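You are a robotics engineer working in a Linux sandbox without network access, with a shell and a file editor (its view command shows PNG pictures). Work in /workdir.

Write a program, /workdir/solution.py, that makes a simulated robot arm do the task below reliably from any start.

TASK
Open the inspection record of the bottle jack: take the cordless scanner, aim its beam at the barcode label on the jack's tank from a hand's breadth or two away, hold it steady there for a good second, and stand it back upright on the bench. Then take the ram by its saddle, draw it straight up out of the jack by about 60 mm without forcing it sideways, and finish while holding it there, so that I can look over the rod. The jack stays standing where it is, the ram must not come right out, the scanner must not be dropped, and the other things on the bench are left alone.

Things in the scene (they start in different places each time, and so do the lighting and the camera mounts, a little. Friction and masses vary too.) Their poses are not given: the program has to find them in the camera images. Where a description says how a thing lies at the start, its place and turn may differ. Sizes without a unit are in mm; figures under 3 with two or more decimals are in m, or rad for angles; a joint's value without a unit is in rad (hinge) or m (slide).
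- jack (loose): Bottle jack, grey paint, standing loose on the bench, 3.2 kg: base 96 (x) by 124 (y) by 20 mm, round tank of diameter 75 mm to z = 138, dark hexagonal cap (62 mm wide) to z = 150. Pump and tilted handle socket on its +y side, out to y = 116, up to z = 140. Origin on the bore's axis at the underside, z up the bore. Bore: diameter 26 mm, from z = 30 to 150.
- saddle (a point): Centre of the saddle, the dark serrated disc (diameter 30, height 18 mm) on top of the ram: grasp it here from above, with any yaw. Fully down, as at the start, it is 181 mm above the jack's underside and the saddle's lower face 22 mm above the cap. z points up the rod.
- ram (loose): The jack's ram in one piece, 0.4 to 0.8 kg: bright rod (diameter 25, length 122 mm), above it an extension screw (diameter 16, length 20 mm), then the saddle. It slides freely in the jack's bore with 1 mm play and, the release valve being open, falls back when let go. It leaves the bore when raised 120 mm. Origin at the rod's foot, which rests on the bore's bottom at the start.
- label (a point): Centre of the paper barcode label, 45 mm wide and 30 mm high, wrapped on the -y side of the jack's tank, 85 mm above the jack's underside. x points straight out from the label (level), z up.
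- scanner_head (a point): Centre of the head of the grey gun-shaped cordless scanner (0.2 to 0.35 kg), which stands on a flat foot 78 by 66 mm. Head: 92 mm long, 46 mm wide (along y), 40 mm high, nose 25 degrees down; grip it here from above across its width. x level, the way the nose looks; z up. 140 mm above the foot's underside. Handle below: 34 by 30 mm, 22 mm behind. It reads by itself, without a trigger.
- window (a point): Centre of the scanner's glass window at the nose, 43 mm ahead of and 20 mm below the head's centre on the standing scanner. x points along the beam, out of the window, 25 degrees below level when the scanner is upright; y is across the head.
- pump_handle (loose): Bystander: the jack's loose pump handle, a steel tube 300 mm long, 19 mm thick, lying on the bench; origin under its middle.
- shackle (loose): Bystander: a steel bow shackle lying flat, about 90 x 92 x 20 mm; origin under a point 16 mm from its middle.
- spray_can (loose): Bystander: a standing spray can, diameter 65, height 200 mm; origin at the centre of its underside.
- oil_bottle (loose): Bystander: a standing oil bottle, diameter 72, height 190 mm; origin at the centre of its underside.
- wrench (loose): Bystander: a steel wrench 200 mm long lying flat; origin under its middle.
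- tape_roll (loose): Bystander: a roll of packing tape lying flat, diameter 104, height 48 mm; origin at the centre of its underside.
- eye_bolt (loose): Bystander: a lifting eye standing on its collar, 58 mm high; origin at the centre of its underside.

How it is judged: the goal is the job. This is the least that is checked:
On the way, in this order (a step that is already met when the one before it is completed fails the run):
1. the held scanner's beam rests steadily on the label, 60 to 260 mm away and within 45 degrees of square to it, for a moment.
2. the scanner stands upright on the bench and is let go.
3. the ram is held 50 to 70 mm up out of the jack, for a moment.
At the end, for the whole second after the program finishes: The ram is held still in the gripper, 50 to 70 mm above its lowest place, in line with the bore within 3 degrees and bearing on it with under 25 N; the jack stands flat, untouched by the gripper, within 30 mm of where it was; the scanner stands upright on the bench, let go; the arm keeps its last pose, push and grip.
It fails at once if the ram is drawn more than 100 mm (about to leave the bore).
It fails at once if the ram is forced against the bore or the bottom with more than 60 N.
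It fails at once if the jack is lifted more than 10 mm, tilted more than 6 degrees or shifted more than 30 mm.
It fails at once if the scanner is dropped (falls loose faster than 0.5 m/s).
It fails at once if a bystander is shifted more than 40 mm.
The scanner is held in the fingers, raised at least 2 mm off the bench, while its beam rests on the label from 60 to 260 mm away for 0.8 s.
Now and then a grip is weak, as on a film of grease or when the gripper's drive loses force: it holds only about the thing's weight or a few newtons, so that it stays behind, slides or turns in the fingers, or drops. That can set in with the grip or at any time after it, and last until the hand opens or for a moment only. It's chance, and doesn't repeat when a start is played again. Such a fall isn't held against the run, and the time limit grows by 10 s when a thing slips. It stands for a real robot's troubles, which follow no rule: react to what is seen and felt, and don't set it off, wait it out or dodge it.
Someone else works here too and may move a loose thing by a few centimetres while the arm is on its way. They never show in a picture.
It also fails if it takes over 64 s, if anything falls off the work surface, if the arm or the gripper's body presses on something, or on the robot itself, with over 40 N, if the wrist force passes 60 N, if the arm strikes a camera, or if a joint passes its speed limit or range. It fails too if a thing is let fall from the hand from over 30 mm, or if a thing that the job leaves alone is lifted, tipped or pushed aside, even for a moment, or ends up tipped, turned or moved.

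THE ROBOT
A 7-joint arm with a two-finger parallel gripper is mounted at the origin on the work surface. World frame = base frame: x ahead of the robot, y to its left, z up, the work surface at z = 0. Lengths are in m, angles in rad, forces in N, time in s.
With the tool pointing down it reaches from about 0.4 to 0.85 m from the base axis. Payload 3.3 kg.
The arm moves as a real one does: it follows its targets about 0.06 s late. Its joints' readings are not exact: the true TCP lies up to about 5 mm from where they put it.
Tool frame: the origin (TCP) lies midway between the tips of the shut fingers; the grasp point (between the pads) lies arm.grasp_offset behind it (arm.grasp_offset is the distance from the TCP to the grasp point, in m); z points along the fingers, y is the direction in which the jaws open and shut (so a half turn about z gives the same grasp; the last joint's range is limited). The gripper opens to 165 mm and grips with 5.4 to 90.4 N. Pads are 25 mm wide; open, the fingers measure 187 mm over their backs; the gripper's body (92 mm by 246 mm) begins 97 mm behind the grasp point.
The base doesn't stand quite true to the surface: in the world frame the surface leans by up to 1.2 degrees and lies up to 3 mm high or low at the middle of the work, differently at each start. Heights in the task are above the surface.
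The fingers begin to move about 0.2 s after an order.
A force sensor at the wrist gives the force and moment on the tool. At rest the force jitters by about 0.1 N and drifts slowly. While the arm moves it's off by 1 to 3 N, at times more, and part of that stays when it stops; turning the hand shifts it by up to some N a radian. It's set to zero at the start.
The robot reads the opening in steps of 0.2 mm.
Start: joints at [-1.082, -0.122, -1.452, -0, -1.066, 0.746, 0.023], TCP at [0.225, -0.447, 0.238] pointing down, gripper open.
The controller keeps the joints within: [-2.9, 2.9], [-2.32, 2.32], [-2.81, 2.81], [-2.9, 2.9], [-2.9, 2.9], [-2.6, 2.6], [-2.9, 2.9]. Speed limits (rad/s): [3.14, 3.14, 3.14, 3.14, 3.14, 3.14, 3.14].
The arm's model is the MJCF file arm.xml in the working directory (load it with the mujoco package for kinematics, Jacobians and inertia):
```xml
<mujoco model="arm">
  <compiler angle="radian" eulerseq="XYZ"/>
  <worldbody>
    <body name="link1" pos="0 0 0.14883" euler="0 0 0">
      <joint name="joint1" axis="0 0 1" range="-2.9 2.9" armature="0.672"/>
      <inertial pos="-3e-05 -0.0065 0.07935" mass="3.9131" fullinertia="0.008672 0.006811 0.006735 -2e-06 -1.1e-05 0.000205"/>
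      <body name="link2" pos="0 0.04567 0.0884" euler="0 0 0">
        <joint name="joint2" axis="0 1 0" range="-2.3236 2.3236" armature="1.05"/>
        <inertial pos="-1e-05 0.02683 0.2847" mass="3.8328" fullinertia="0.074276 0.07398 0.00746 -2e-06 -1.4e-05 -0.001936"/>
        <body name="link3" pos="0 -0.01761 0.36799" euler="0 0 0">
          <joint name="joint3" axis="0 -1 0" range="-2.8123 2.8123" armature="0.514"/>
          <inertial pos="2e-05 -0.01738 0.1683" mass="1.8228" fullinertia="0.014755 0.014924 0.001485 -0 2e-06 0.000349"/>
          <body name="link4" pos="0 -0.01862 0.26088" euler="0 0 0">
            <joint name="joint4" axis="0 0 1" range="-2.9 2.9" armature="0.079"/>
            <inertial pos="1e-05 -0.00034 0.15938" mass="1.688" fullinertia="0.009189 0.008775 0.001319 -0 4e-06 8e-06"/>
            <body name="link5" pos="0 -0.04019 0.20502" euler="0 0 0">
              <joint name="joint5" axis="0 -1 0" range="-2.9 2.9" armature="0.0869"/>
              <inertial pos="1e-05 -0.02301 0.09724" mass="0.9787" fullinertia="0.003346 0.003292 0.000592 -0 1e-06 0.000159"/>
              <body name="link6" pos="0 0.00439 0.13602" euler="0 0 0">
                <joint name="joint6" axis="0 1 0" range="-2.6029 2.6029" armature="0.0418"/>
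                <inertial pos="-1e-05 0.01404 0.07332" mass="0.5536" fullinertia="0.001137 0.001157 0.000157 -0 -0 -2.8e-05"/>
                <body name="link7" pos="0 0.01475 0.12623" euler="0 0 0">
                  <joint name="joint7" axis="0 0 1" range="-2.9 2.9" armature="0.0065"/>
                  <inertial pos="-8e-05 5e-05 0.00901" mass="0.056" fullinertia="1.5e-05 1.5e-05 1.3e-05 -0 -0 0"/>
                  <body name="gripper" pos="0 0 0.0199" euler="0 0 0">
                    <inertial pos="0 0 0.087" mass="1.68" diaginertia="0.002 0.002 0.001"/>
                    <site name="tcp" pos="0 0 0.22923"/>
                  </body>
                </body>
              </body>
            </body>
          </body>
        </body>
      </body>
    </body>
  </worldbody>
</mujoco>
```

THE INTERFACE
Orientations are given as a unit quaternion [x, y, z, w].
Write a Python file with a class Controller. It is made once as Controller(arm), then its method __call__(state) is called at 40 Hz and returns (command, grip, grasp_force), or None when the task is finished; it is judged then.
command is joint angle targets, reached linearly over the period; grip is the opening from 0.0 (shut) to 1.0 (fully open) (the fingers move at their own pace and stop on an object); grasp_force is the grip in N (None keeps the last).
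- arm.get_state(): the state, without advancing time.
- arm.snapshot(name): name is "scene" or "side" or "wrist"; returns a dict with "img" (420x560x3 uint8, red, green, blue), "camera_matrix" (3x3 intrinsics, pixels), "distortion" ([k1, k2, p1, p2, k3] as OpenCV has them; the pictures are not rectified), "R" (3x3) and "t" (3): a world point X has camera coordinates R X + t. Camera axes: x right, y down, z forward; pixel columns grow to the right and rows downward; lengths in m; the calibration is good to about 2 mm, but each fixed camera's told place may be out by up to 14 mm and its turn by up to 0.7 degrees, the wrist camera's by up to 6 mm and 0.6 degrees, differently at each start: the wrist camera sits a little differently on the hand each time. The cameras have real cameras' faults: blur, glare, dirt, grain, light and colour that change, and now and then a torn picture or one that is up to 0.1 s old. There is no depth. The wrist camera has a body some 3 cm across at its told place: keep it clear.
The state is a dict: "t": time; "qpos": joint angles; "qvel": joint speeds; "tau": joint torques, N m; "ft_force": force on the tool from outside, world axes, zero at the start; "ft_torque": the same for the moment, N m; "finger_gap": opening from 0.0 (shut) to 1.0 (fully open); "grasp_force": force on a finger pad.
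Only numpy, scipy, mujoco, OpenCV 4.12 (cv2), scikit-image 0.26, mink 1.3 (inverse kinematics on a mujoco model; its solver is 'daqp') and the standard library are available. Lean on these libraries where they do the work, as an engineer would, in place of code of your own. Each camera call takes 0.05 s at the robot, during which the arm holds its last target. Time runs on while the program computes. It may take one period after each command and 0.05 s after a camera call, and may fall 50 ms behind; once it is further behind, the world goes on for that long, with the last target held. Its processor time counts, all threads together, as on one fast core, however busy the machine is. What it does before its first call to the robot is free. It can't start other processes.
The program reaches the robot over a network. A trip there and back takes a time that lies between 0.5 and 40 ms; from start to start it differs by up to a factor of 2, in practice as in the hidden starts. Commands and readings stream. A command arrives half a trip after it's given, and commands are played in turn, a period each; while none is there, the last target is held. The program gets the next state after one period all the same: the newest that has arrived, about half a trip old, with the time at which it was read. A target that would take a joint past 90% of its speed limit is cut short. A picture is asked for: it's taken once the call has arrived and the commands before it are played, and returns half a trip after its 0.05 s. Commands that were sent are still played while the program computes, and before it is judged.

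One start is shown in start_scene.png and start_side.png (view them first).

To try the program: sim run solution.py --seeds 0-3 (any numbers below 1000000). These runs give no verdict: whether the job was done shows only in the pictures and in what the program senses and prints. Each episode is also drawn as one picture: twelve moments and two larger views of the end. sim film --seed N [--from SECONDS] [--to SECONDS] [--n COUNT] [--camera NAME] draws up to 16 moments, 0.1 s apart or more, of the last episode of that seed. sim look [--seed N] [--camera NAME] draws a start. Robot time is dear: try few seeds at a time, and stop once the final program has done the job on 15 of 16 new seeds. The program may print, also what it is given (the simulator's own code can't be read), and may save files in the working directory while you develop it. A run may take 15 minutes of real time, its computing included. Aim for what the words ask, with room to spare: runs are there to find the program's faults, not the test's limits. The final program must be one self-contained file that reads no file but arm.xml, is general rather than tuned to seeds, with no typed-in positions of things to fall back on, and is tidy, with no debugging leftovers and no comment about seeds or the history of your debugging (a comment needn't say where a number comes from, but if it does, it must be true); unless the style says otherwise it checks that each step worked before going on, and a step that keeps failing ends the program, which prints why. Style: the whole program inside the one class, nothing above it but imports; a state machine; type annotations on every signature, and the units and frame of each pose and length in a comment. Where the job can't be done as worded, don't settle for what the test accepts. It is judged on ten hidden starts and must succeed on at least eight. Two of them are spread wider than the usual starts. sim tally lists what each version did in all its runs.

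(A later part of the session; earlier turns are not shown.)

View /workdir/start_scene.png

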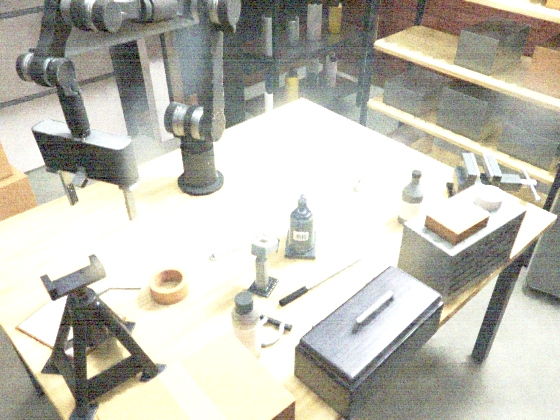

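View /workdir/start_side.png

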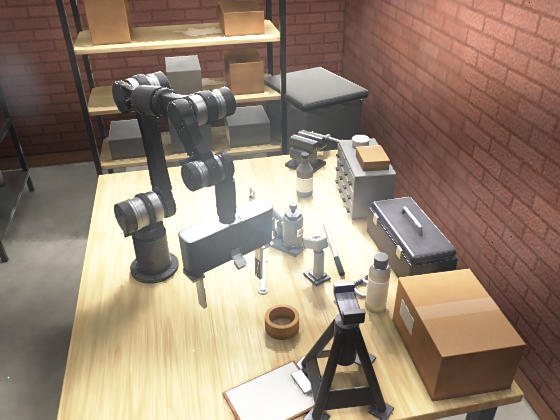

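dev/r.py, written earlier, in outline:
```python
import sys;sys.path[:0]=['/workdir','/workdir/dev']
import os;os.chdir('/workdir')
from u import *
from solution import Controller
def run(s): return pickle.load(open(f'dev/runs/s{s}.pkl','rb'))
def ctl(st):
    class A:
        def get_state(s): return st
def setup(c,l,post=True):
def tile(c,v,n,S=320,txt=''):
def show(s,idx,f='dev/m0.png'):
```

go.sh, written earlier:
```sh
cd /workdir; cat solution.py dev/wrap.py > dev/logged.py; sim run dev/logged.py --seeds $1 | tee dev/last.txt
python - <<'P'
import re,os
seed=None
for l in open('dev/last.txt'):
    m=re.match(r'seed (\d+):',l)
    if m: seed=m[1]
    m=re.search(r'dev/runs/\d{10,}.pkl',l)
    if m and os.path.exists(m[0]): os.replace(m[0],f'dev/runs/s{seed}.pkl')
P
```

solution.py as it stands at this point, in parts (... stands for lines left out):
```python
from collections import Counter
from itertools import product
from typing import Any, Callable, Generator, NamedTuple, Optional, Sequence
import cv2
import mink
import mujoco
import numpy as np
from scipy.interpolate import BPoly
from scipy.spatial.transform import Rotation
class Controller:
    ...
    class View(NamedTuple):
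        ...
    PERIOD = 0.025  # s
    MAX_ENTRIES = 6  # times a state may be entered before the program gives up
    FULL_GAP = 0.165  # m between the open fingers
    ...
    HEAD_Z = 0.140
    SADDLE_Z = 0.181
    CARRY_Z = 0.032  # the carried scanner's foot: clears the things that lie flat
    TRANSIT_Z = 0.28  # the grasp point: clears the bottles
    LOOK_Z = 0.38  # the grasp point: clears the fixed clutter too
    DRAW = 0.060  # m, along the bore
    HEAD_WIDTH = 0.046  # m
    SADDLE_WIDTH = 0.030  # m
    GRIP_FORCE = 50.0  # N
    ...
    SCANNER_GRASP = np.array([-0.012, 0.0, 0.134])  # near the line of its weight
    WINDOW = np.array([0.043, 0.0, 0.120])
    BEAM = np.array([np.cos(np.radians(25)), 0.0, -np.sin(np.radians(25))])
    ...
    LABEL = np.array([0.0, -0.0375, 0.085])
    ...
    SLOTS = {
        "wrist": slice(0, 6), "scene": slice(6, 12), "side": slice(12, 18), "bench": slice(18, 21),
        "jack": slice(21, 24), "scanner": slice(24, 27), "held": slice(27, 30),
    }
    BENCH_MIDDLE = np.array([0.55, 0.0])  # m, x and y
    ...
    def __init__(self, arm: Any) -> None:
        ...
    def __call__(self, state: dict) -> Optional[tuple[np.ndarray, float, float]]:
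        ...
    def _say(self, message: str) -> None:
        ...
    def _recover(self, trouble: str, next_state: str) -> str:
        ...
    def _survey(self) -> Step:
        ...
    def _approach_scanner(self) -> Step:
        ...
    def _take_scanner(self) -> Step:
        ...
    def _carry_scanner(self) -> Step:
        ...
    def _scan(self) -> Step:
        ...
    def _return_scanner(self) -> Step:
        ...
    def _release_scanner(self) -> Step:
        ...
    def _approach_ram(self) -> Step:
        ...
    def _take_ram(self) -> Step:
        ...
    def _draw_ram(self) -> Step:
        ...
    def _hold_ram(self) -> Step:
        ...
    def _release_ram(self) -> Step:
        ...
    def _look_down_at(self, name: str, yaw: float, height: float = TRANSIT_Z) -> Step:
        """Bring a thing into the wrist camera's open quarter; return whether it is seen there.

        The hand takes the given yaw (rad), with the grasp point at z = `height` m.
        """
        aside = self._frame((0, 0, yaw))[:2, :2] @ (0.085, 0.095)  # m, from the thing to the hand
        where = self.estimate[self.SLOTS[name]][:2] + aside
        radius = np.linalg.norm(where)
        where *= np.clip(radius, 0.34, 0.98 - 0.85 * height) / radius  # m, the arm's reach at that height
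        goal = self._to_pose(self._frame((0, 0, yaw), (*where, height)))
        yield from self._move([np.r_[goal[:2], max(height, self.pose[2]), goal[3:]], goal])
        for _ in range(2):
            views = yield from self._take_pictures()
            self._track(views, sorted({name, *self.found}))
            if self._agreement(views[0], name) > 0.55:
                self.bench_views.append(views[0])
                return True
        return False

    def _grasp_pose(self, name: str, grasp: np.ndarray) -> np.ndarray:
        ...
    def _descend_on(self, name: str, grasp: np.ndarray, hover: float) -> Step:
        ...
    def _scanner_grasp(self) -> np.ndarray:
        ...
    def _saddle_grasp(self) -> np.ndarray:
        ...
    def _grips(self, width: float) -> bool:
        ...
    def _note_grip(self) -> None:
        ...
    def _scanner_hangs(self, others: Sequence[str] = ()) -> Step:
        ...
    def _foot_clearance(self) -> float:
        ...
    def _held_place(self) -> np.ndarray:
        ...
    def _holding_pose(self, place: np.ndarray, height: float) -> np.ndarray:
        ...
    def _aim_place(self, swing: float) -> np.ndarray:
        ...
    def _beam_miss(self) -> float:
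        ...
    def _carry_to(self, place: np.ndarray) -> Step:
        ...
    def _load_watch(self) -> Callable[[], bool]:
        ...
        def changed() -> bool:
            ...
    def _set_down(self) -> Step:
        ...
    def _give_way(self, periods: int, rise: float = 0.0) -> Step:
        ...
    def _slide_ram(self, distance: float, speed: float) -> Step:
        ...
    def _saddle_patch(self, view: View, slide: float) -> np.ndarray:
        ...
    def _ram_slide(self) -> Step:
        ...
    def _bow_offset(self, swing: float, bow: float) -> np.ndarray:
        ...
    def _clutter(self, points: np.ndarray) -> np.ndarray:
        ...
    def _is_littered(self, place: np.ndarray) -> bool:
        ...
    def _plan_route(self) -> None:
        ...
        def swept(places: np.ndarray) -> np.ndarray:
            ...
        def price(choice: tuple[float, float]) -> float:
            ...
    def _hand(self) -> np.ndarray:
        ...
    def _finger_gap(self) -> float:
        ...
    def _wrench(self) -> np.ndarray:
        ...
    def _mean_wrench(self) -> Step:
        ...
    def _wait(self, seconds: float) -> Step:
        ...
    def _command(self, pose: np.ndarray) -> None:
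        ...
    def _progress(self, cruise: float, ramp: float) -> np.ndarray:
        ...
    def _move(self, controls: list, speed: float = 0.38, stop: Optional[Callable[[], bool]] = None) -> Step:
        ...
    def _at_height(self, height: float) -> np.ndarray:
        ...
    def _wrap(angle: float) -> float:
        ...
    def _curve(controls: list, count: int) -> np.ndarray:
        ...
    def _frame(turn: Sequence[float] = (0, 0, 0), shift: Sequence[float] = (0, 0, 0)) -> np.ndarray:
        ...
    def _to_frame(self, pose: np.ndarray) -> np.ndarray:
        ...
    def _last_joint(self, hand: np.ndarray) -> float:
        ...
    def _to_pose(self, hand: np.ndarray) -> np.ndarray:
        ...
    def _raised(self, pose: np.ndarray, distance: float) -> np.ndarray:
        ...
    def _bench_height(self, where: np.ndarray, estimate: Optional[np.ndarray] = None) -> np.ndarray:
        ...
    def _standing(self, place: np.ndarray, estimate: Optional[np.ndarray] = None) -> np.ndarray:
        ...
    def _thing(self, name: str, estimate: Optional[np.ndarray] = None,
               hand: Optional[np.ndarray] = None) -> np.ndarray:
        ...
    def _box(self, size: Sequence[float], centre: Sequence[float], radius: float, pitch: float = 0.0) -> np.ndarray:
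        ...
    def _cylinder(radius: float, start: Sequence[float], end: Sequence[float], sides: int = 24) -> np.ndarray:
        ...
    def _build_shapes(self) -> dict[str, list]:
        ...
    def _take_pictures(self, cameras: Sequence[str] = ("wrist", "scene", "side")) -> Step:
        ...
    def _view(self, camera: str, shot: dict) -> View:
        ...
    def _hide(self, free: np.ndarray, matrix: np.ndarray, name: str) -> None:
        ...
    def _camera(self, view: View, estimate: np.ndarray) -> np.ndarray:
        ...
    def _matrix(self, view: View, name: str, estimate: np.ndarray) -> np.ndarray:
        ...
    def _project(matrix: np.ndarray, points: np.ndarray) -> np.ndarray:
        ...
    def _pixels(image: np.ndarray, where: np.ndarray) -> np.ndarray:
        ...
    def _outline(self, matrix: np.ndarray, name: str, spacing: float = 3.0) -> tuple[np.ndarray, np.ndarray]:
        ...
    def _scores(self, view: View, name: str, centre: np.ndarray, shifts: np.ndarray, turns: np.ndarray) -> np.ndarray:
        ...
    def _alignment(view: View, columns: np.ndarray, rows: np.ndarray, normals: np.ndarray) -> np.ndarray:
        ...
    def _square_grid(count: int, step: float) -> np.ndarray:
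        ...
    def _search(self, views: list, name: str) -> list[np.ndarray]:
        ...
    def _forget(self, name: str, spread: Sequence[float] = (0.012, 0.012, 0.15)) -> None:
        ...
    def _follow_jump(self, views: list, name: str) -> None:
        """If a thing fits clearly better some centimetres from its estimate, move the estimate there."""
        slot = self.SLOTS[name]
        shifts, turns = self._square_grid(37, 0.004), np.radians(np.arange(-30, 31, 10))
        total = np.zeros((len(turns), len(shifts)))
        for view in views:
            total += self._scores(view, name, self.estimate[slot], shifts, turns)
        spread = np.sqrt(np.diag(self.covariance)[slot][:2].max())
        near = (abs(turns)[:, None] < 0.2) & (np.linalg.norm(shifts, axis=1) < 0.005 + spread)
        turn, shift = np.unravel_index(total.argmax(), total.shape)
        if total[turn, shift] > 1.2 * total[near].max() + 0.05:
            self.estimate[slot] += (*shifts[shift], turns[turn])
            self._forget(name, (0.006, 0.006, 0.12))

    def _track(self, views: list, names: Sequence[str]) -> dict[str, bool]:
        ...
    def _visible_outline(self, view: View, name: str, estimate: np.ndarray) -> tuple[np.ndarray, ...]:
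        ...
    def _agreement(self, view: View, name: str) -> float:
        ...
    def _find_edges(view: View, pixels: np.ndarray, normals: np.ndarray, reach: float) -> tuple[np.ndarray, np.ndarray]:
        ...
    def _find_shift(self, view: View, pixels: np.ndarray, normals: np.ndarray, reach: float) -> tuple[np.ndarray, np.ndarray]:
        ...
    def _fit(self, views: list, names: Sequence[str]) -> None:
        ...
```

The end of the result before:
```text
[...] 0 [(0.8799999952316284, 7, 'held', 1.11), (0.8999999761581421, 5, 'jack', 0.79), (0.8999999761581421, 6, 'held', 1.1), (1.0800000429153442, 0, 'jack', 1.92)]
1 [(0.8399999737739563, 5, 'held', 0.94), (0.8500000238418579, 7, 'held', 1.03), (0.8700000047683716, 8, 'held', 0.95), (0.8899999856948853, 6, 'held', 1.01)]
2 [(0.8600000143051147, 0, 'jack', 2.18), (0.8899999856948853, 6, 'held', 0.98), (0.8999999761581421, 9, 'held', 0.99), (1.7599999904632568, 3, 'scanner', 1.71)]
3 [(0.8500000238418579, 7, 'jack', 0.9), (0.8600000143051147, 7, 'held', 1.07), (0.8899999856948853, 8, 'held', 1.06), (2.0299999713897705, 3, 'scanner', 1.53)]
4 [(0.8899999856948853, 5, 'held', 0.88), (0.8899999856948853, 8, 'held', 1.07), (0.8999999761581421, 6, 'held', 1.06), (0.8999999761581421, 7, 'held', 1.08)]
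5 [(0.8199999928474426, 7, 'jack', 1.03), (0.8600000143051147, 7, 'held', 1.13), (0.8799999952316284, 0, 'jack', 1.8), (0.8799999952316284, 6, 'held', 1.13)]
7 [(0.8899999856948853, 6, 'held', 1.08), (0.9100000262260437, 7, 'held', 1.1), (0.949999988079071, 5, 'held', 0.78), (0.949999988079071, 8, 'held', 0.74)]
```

```bash
cd /workdir; python - <<'E'
s=open('solution.py').read()
s=s.replace("0.98 - 0.85 * height","0.97 - 0.9 * height")
s=s.replace('''        if total[turn, shift] > 1.2 * total[near].max() + 0.05:''','''        margin = 1.03 if name == "held" else 1.2  # a slide along the handle changes little of the outline
        if total[turn, shift] > margin * total[near].max() + 0.03:''')
open('solution.py','w').write(s)
E
bash dev/go.sh 8-15 | grep -v drawn; for s in 8 9 10 11 12 13 14 15; do python dev/r.py $s | grep -E "slide|route"; done
```

```text
seed 8: ran (45.53 s, 4.38 s of it while the program computed)
  peaks (forces smoothed over 0.04 s; joint_speed as a share of its limit): {'wrist_N': 6.7, 'joint_speed': 0.83}; upsets: ['scanner was moved 16 mm at 12.0 s']
  printed:
    12.6 jump scanner [0.008 0.012 0.   ]
     24.8 s: label scanned, the beam 1 mm from its centre
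     44.1 s: holding the ram 60 mm up
    dev/runs/1799223852246267888.pkl
seed 9: ran (53.84 s, 4.51 s of it while the program computed)
  peaks (forces smoothed over 0.04 s; joint_speed as a share of its limit): {'wrist_N': 7.34, 'joint_speed': 0.73}; upsets: ['scanner was moved 22 mm at 12.3 s']
  printed:
    12.9 jump scanner [-0.02  -0.008  0.   ]
     16.7 s: no firm grip on the head; going to 'release_scanner'
     32.2 s: label scanned, the beam 3 mm from its centre
     52.5 s: holding the ram 60 mm up
    dev/runs/1799223866433700720.pkl
seed 10: ran (40.13 s, 4.17 s of it while the program computed)
  peaks (forces smoothed over 0.04 s; joint_speed as a share of its limit): {'wrist_N': 7.08, 'joint_speed': 0.72}
  printed:
     21.1 s: label scanned, the beam 2 mm from its centre
     38.8 s: holding the ram 60 mm up
    dev/runs/1799223845084954836.pkl
seed 11: ran (61.08 s, 4.44 s of it while the program computed)
  peaks (forces smoothed over 0.04 s; joint_speed as a share of its limit): {'wrist_N': 7.9, 'joint_speed': 0.74}
  printed:
     22.6 s: label scanned, the beam 2 mm from its centre
     38.0 s: no firm grip on the saddle; going to 'release_ram'
     59.7 s: holding the ram 60 mm up
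    dev/runs/1799223902220518851.pkl
seed 12: ran (37.73 s, 3.33 s of it while the program computed)
  peaks (forces smoothed over 0.04 s; joint_speed as a share of its limit): {'wrist_N': 6.74, 'joint_speed': 0.79}
  printed:
     19.3 s: label scanned, the beam 1 mm from its centre
     36.2 s: holding the ram 60 mm up
    dev/runs/1799223905149876608.pkl
seed 13: ran (43.92 s, 3.34 s of it while the program computed)
  peaks (forces smoothed over 0.04 s; joint_speed as a share of its limit): {'wrist_N': 6.87, 'joint_speed': 0.69}; upsets: ['scanner was moved 32 mm at 10.4 s']
  printed:
    11.5 jump scanner [-0.016 -0.028  0.   ]
     23.3 s: label scanned, the beam 2 mm from its centre
     42.5 s: holding the ram 60 mm up
    dev/runs/1799223918415659685.pkl
seed 14: ran (40.58 s, 3.78 s of it while the program computed)
  peaks (forces smoothed over 0.04 s; joint_speed as a share of its limit): {'wrist_N': 7.2, 'joint_speed': 0.74}
  printed:
     20.8 s: label scanned, the beam 2 mm from its centre
     39.2 s: holding the ram 60 mm up
    dev/runs/1799223930544890099.pkl
seed 15: ran (37.99 s, 2.45 s of it while the program computed)
  peaks (forces smoothed over 0.04 s; joint_speed as a share of its limit): {'wrist_N': 6.37, 'joint_speed': 0.68}
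  printed:
     19.6 s: label scanned, the beam 1 mm from its centre
     36.6 s: holding the ram 59 mm up
    dev/runs/1799223965845708044.pkl
8 run
route 0.0 -0.06
slide 0.0 ncc 0.996 F [-0.1454  0.0482 -6.1046 -0.0141 -0.0155  0.0123]
slide 0.0 ncc 0.996 F [-0.3233  0.1776 -5.8392 -0.0068  0.0012  0.0073]
route -0.3490658503988659 0.0
slide 0.0 ncc 0.997 F [-0.0457  0.0702 -6.1945 -0.0104 -0.0017  0.0094]
slide 0.0 ncc 0.997 F [-0.1136 -0.1627 -6.1651 -0.0045 -0.0039  0.0045]
route 0.17453292519943295 0.0
slide 0.0 ncc 0.998 F [-0.183   0.0676 -6.5748  0.0033 -0.0125 -0.0219]
slide 0.0 ncc 0.998 F [ 0.2097  0.2158 -6.5245 -0.0024 -0.0054 -0.0126]
route 0.0 0.0
slide 0.0 ncc 0.998 F [ 0.1526 -0.2784 -4.8159  0.0047 -0.0125  0.0058]
slide 0.0 ncc 0.998 F [ 0.2212 -0.4084 -4.7122 -0.0093 -0.01    0.0002]
route 0.0 0.0
slide 0.0005 ncc 0.995 F [ 0.4277 -0.1186 -5.9626  0.015   0.0034  0.0022]
slide 0.0 ncc 0.996 F [ 0.1314 -0.278  -6.0747 -0.0018 -0.0062  0.0137]
route 0.0 0.0
slide 0.0 ncc 0.998 F [-0.0593  0.1595 -6.2502 -0.0008 -0.0124 -0.0005]
slide 0.0 ncc 0.998 F [ 0.2651  0.231  -6.0235 -0.0062  0.0055  0.0093]
route -0.17453292519943295 0.0
slide 0.0 ncc 0.997 F [ 0.2755  0.1467 -6.5706 -0.0193  0.0019  0.0144]
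slide 0.0 ncc 0.997 F [ 0.2841 -0.1823 -6.7134 -0.031  -0.0165  0.0102]
route 0.0 0.0
slide 0.0005 ncc 0.997 F [ 0.0541  0.0763 -5.8969  0.0084  0.0064 -0.0067]
slide 0.0005 ncc 0.997 F [ 0.0045  0.2001 -5.9211 -0.0316 -0.0089 -0.0136]
```

```bash
cd /workdir; python dev/r.py 11 9| cut -c1-190; cd dev; python -c "
from r import *
forces(11,32,f='dev/m0.png');forces(9,12,36)"
```

View /workdir/dev/m0.png

View /workdir/dev/m1.png

```text
0 5.3 cpu0.12 _survey jack[ 0.5226  0.1138 -0.1693] [0.82 0.92 0.96] bench [-0.0035  0.0147  0.0025] cam [0.003  0.0028 0.0052]
1 8.3 cpu0.17 _survey jack[ 0.5236  0.1136 -0.1724] [0.   0.94 0.  ] scanner[ 0.5344 -0.3568  1.584 ] [0.91 0.82 0.53] bench [-0.0035  0.0159 -0.001 ] cam [0.0032 0.0025 0.0042]
2 10.2 cpu0.11 _approach_scanner jack[ 0.5226  0.1132 -0.1696] [0.   0.94 0.  ] scanner[ 0.5346 -0.358   1.5891] [0.96 0.82 0.54] bench [-0.0039  0.0136 -0.0009] cam [0.0009 0.0032 0.0048]
3 12.0 cpu0.05 _take_scanner scanner[ 0.5345 -0.3578  1.5886] [0.   0.83 0.38] bench [-0.004   0.0137 -0.0009] cam [0.0009 0.0032 0.0048]
4 13.8 cpu0.03 _take_scanner scanner[ 0.5344 -0.3578  1.5874] [0.74 0.35] bench [-0.004   0.0137 -0.0009] cam [0.0008 0.0032 0.0048]
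5 16.1 cpu0.11 _take_scanner held[0.0004 0.0009 0.0011] [0.   0.78 0.24] jack[ 0.5219  0.113  -0.1682] [0.   0.91 0.93] bench [-0.0044  0.0131 -0.001 ] cam [0.0003 0.0031 0.0045]
route 0.0 0.0
6 20.0 cpu0.04 _carry_scanner held[0.0011 0.0025 0.0032] [0.   0.9  0.88] bench [-0.0049  0.0131 -0.001 ] cam [0.0003 0.0033 0.0041]
7 21.0 cpu0.10 _scan held[0.0013 0.0022 0.005 ] [0.   0.88 0.83] jack[ 0.5219  0.1129 -0.1658] [0.   0.94 0.  ] bench [-0.0048  0.0131 -0.001 ] cam [0.0002 0.0033 0.0042]
8 22.6 cpu0.10 _scan held[0.0014 0.0022 0.0057] [0.   0.88 0.85] jack[ 0.522   0.1129 -0.1638] [0.   0.92 0.  ] bench [-0.0049  0.0132 -0.001 ] cam [0.0002 0.0033 0.0042]
SAY 22.6 label scanned, the beam 2 mm from its centre
9 23.6 cpu0.05 _return_scanner held[0.0019 0.0027 0.0057] [0.   0.85 0.79] bench [-0.005   0.0132 -0.001 ] cam [0.0002 0.0034 0.0041]
10 27.4 cpu0.05 _return_scanner held[0.0013 0.0011 0.0091] [0.   0.87 0.24] bench [-0.0048  0.0131 -0.0011] cam [0.     0.0032 0.0042]
11 31.0 cpu0.11 _release_scanner scanner[ 0.5344 -0.3575  1.5785] [0.91 0.79 0.42] bench [-0.0048  0.0131 -0.0007] cam [0.0002 0.0034 0.0041]
12 33.2 cpu0.12 _approach_ram jack[ 0.5216  0.1142 -0.1682] [0.74 0.92 0.95] scanner[ 0.5347 -0.3576  1.578 ] [0.   0.81 0.52] bench [-0.0049  0.0135 -0.0009] cam [-0.0001  0.0031  0.0037]
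13 34.9 cpu0.07 _take_ram jack[ 0.5212  0.114  -0.1703] [0.91 0.88 0.92] bench [-0.0051  0.0128 -0.0015] cam [0.     0.0031 0.0038]
14 36.4 cpu0.04 _take_ram jack[ 0.5212  0.1139 -0.1689] [0.85 0.91] bench [-0.0052  0.0128 -0.0015] cam [0.     0.0031 0.0038]
SAY 38.0 no firm grip on the saddle; going to 'release_ram'
15 40.1 cpu0.07 _take_ram jack[ 0.5209  0.1138 -0.1702] [0.89 0.85 0.94] bench [-0.0053  0.0123 -0.0018] cam [0.0002 0.0032 0.0039]
16 41.6 cpu0.05 _take_ram jack[ 0.5211  0.1137 -0.1692] [0.83 0.91] bench [-0.0053  0.0123 -0.0018] cam [0.0002 0.0032 0.0039]
SAY 44.4 the ram slipped or bound while drawn; going to 'release_ram'
17 46.4 cpu0.07 _take_ram jack[ 0.5209  0.1138 -0.1696] [0.91 0.84 0.92] bench [-0.0054  0.012  -0.002 ] cam [0.0003 0.0032 0.004 ]
18 47.9 cpu0.05 _take_ram jack[ 0.521   0.1138 -0.1685] [0.84 0.89] bench [-0.0054  0.0119 -0.002 ] cam [0.0003 0.0033 0.004 ]
SAY 50.7 the ram slipped or bound while drawn; going to 'release_ram'
19 52.7 cpu0.07 _take_ram jack[ 0.5208  0.1137 -0.1702] [0.89 0.85 0.92] bench [-0.0054  0.0117 -0.002 ] cam [0.0004 0.0033 0.004 ]
20 54.1 cpu0.04 _take_ram jack[ 0.521   0.1138 -0.1691] [0.83 0.89] bench [-0.0054  0.0117 -0.002 ] cam [0.0004 0.0033 0.004 ]
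slide 0.0 ncc 0.998 F [ 0.1526 -0.2784 -4.8159  0.0047 -0.0125  0.0058]
slide 0.0 ncc 0.998 F [ 0.2212 -0.4084 -4.7122 -0.0093 -0.01    0.0002]
SAY 59.7 holding the ram 60 mm up
0 5.4 cpu0.08 _survey jack[0.5441 0.1117 0.5462] [0.86 0.9  0.9 ] bench [-0.0023 -0.0109 -0.0015] cam [ 0.0008 -0.0008  0.0032]
1 8.8 cpu0.12 _survey jack[0.5437 0.1117 0.5422] [0.   0.91 0.91] scanner[ 0.3345 -0.3552  1.0373] [0.94 0.86 0.92] bench [-0.0032 -0.011  -0.0037] cam [ 0.0014 -0.0004  0.0027]
2 10.9 cpu0.12 _approach_scanner jack[0.543  0.1104 0.5396] [0.   0.93 0.98] scanner[ 0.3344 -0.3574  1.0396] [0.95 0.89 0.93] bench [-0.0036 -0.0102 -0.0063] cam [ 0.001  -0.0005  0.0024]
JUMP scanner [-0.02  -0.008  0.   ]
3 12.9 cpu0.06 _take_scanner scanner[ 0.3145 -0.3659  1.0347] [0.96 0.88 0.92] bench [-0.0034 -0.0114 -0.0058] cam [ 0.0014 -0.0003  0.0022]
4 14.1 cpu0.05 _take_scanner scanner[ 0.3148 -0.3663  1.0338] [0.   0.93 0.88] bench [-0.0034 -0.0115 -0.0056] cam [ 0.0015 -0.0002  0.0021]
5 15.7 cpu0.04 _take_scanner scanner[ 0.3148 -0.3665  1.0342] [0.97 0.9 ] bench [-0.0034 -0.0115 -0.0055] cam [ 0.0015 -0.0002  0.0021]
SAY 16.7 no firm grip on the head; going to 'release_scanner'
6 19.7 cpu0.11 _release_scanner scanner[ 0.3147 -0.3665  1.0282] [0.9  0.94 0.89] bench [-0.0035 -0.0114 -0.0056] cam [ 0.0016 -0.0002  0.002 ]
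7 21.1 cpu0.05 _take_scanner scanner[ 0.3149 -0.3666  1.0276] [0.   0.93 0.91] bench [-0.0035 -0.0114 -0.0055] cam [ 0.0016 -0.0002  0.0019]
8 22.7 cpu0.03 _take_scanner scanner[ 0.3149 -0.3666  1.0287] [0.95 0.92] bench [-0.0035 -0.0114 -0.0055] cam [ 0.0016 -0.0002  0.0019]
9 25.0 cpu0.10 _take_scanner held[-0.0002  0.0006 -0.0046] [0.   0.87 0.87] jack[0.5429 0.111  0.5372] [0.   0.93 0.91] bench [-0.0037 -0.0113 -0.0055] cam [ 0.0016 -0.0001  0.0017]
route -0.3490658503988659 0.0
10 30.5 cpu0.11 _scan held[ 0.      0.0012 -0.0095] [0.   0.95 0.86] jack[0.5425 0.1111 0.5366] [0.   0.91 0.89] bench [-0.0039 -0.0115 -0.0055] cam [ 0.0015 -0.      0.0016]
11 32.2 cpu0.11 _scan held[ 0.0001  0.0012 -0.0108] [0.   0.95 0.86] jack[0.5422 0.1112 0.5359] [0.   0.91 0.89] bench [-0.0039 -0.0117 -0.0055] cam [0.0015 0.     0.0016]
SAY 32.2 label scanned, the beam 3 mm from its centre
12 37.5 cpu0.04 _return_scanner held[-0.0004  0.0008 -0.0052] [0.   0.89 0.92] bench [-0.0039 -0.0117 -0.0055] cam [ 0.0015 -0.      0.0017]
13 41.3 cpu0.06 _release_scanner scanner[ 0.3139 -0.3681  1.0313] [0.96 0.94 0.9 ] bench [-0.0039 -0.0116 -0.0056] cam [ 0.0016 -0.      0.0016]
14 43.8 cpu0.12 _approach_ram jack[0.5418 0.1107 0.543 ] [0.83 0.94 0.88] scanner[ 0.314  -0.3683  1.0309] [0.   0.94 0.92] bench [-0.0038 -0.0115 -0.0045] cam [0.0016 0.0006 0.0018]
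15 45.5 cpu0.07 _take_ram jack[0.5421 0.1103 0.5443] [0.86 0.92 0.94] bench [-0.0035 -0.0116 -0.0038] cam [0.0018 0.0009 0.0016]
16 46.9 cpu0.04 _take_ram jack[0.5423 0.1105 0.5419] [0.95 0.93] bench [-0.0035 -0.0116 -0.0038] cam [0.0018 0.001  0.0016]
slide 0.0 ncc 0.997 F [-0.0457  0.0702 -6.1945 -0.0104 -0.0017  0.0094]
slide 0.0 ncc 0.997 F [-0.1136 -0.1627 -6.1651 -0.0045 -0.0039  0.0045]
SAY 52.5 holding the ram 60 mm up
```

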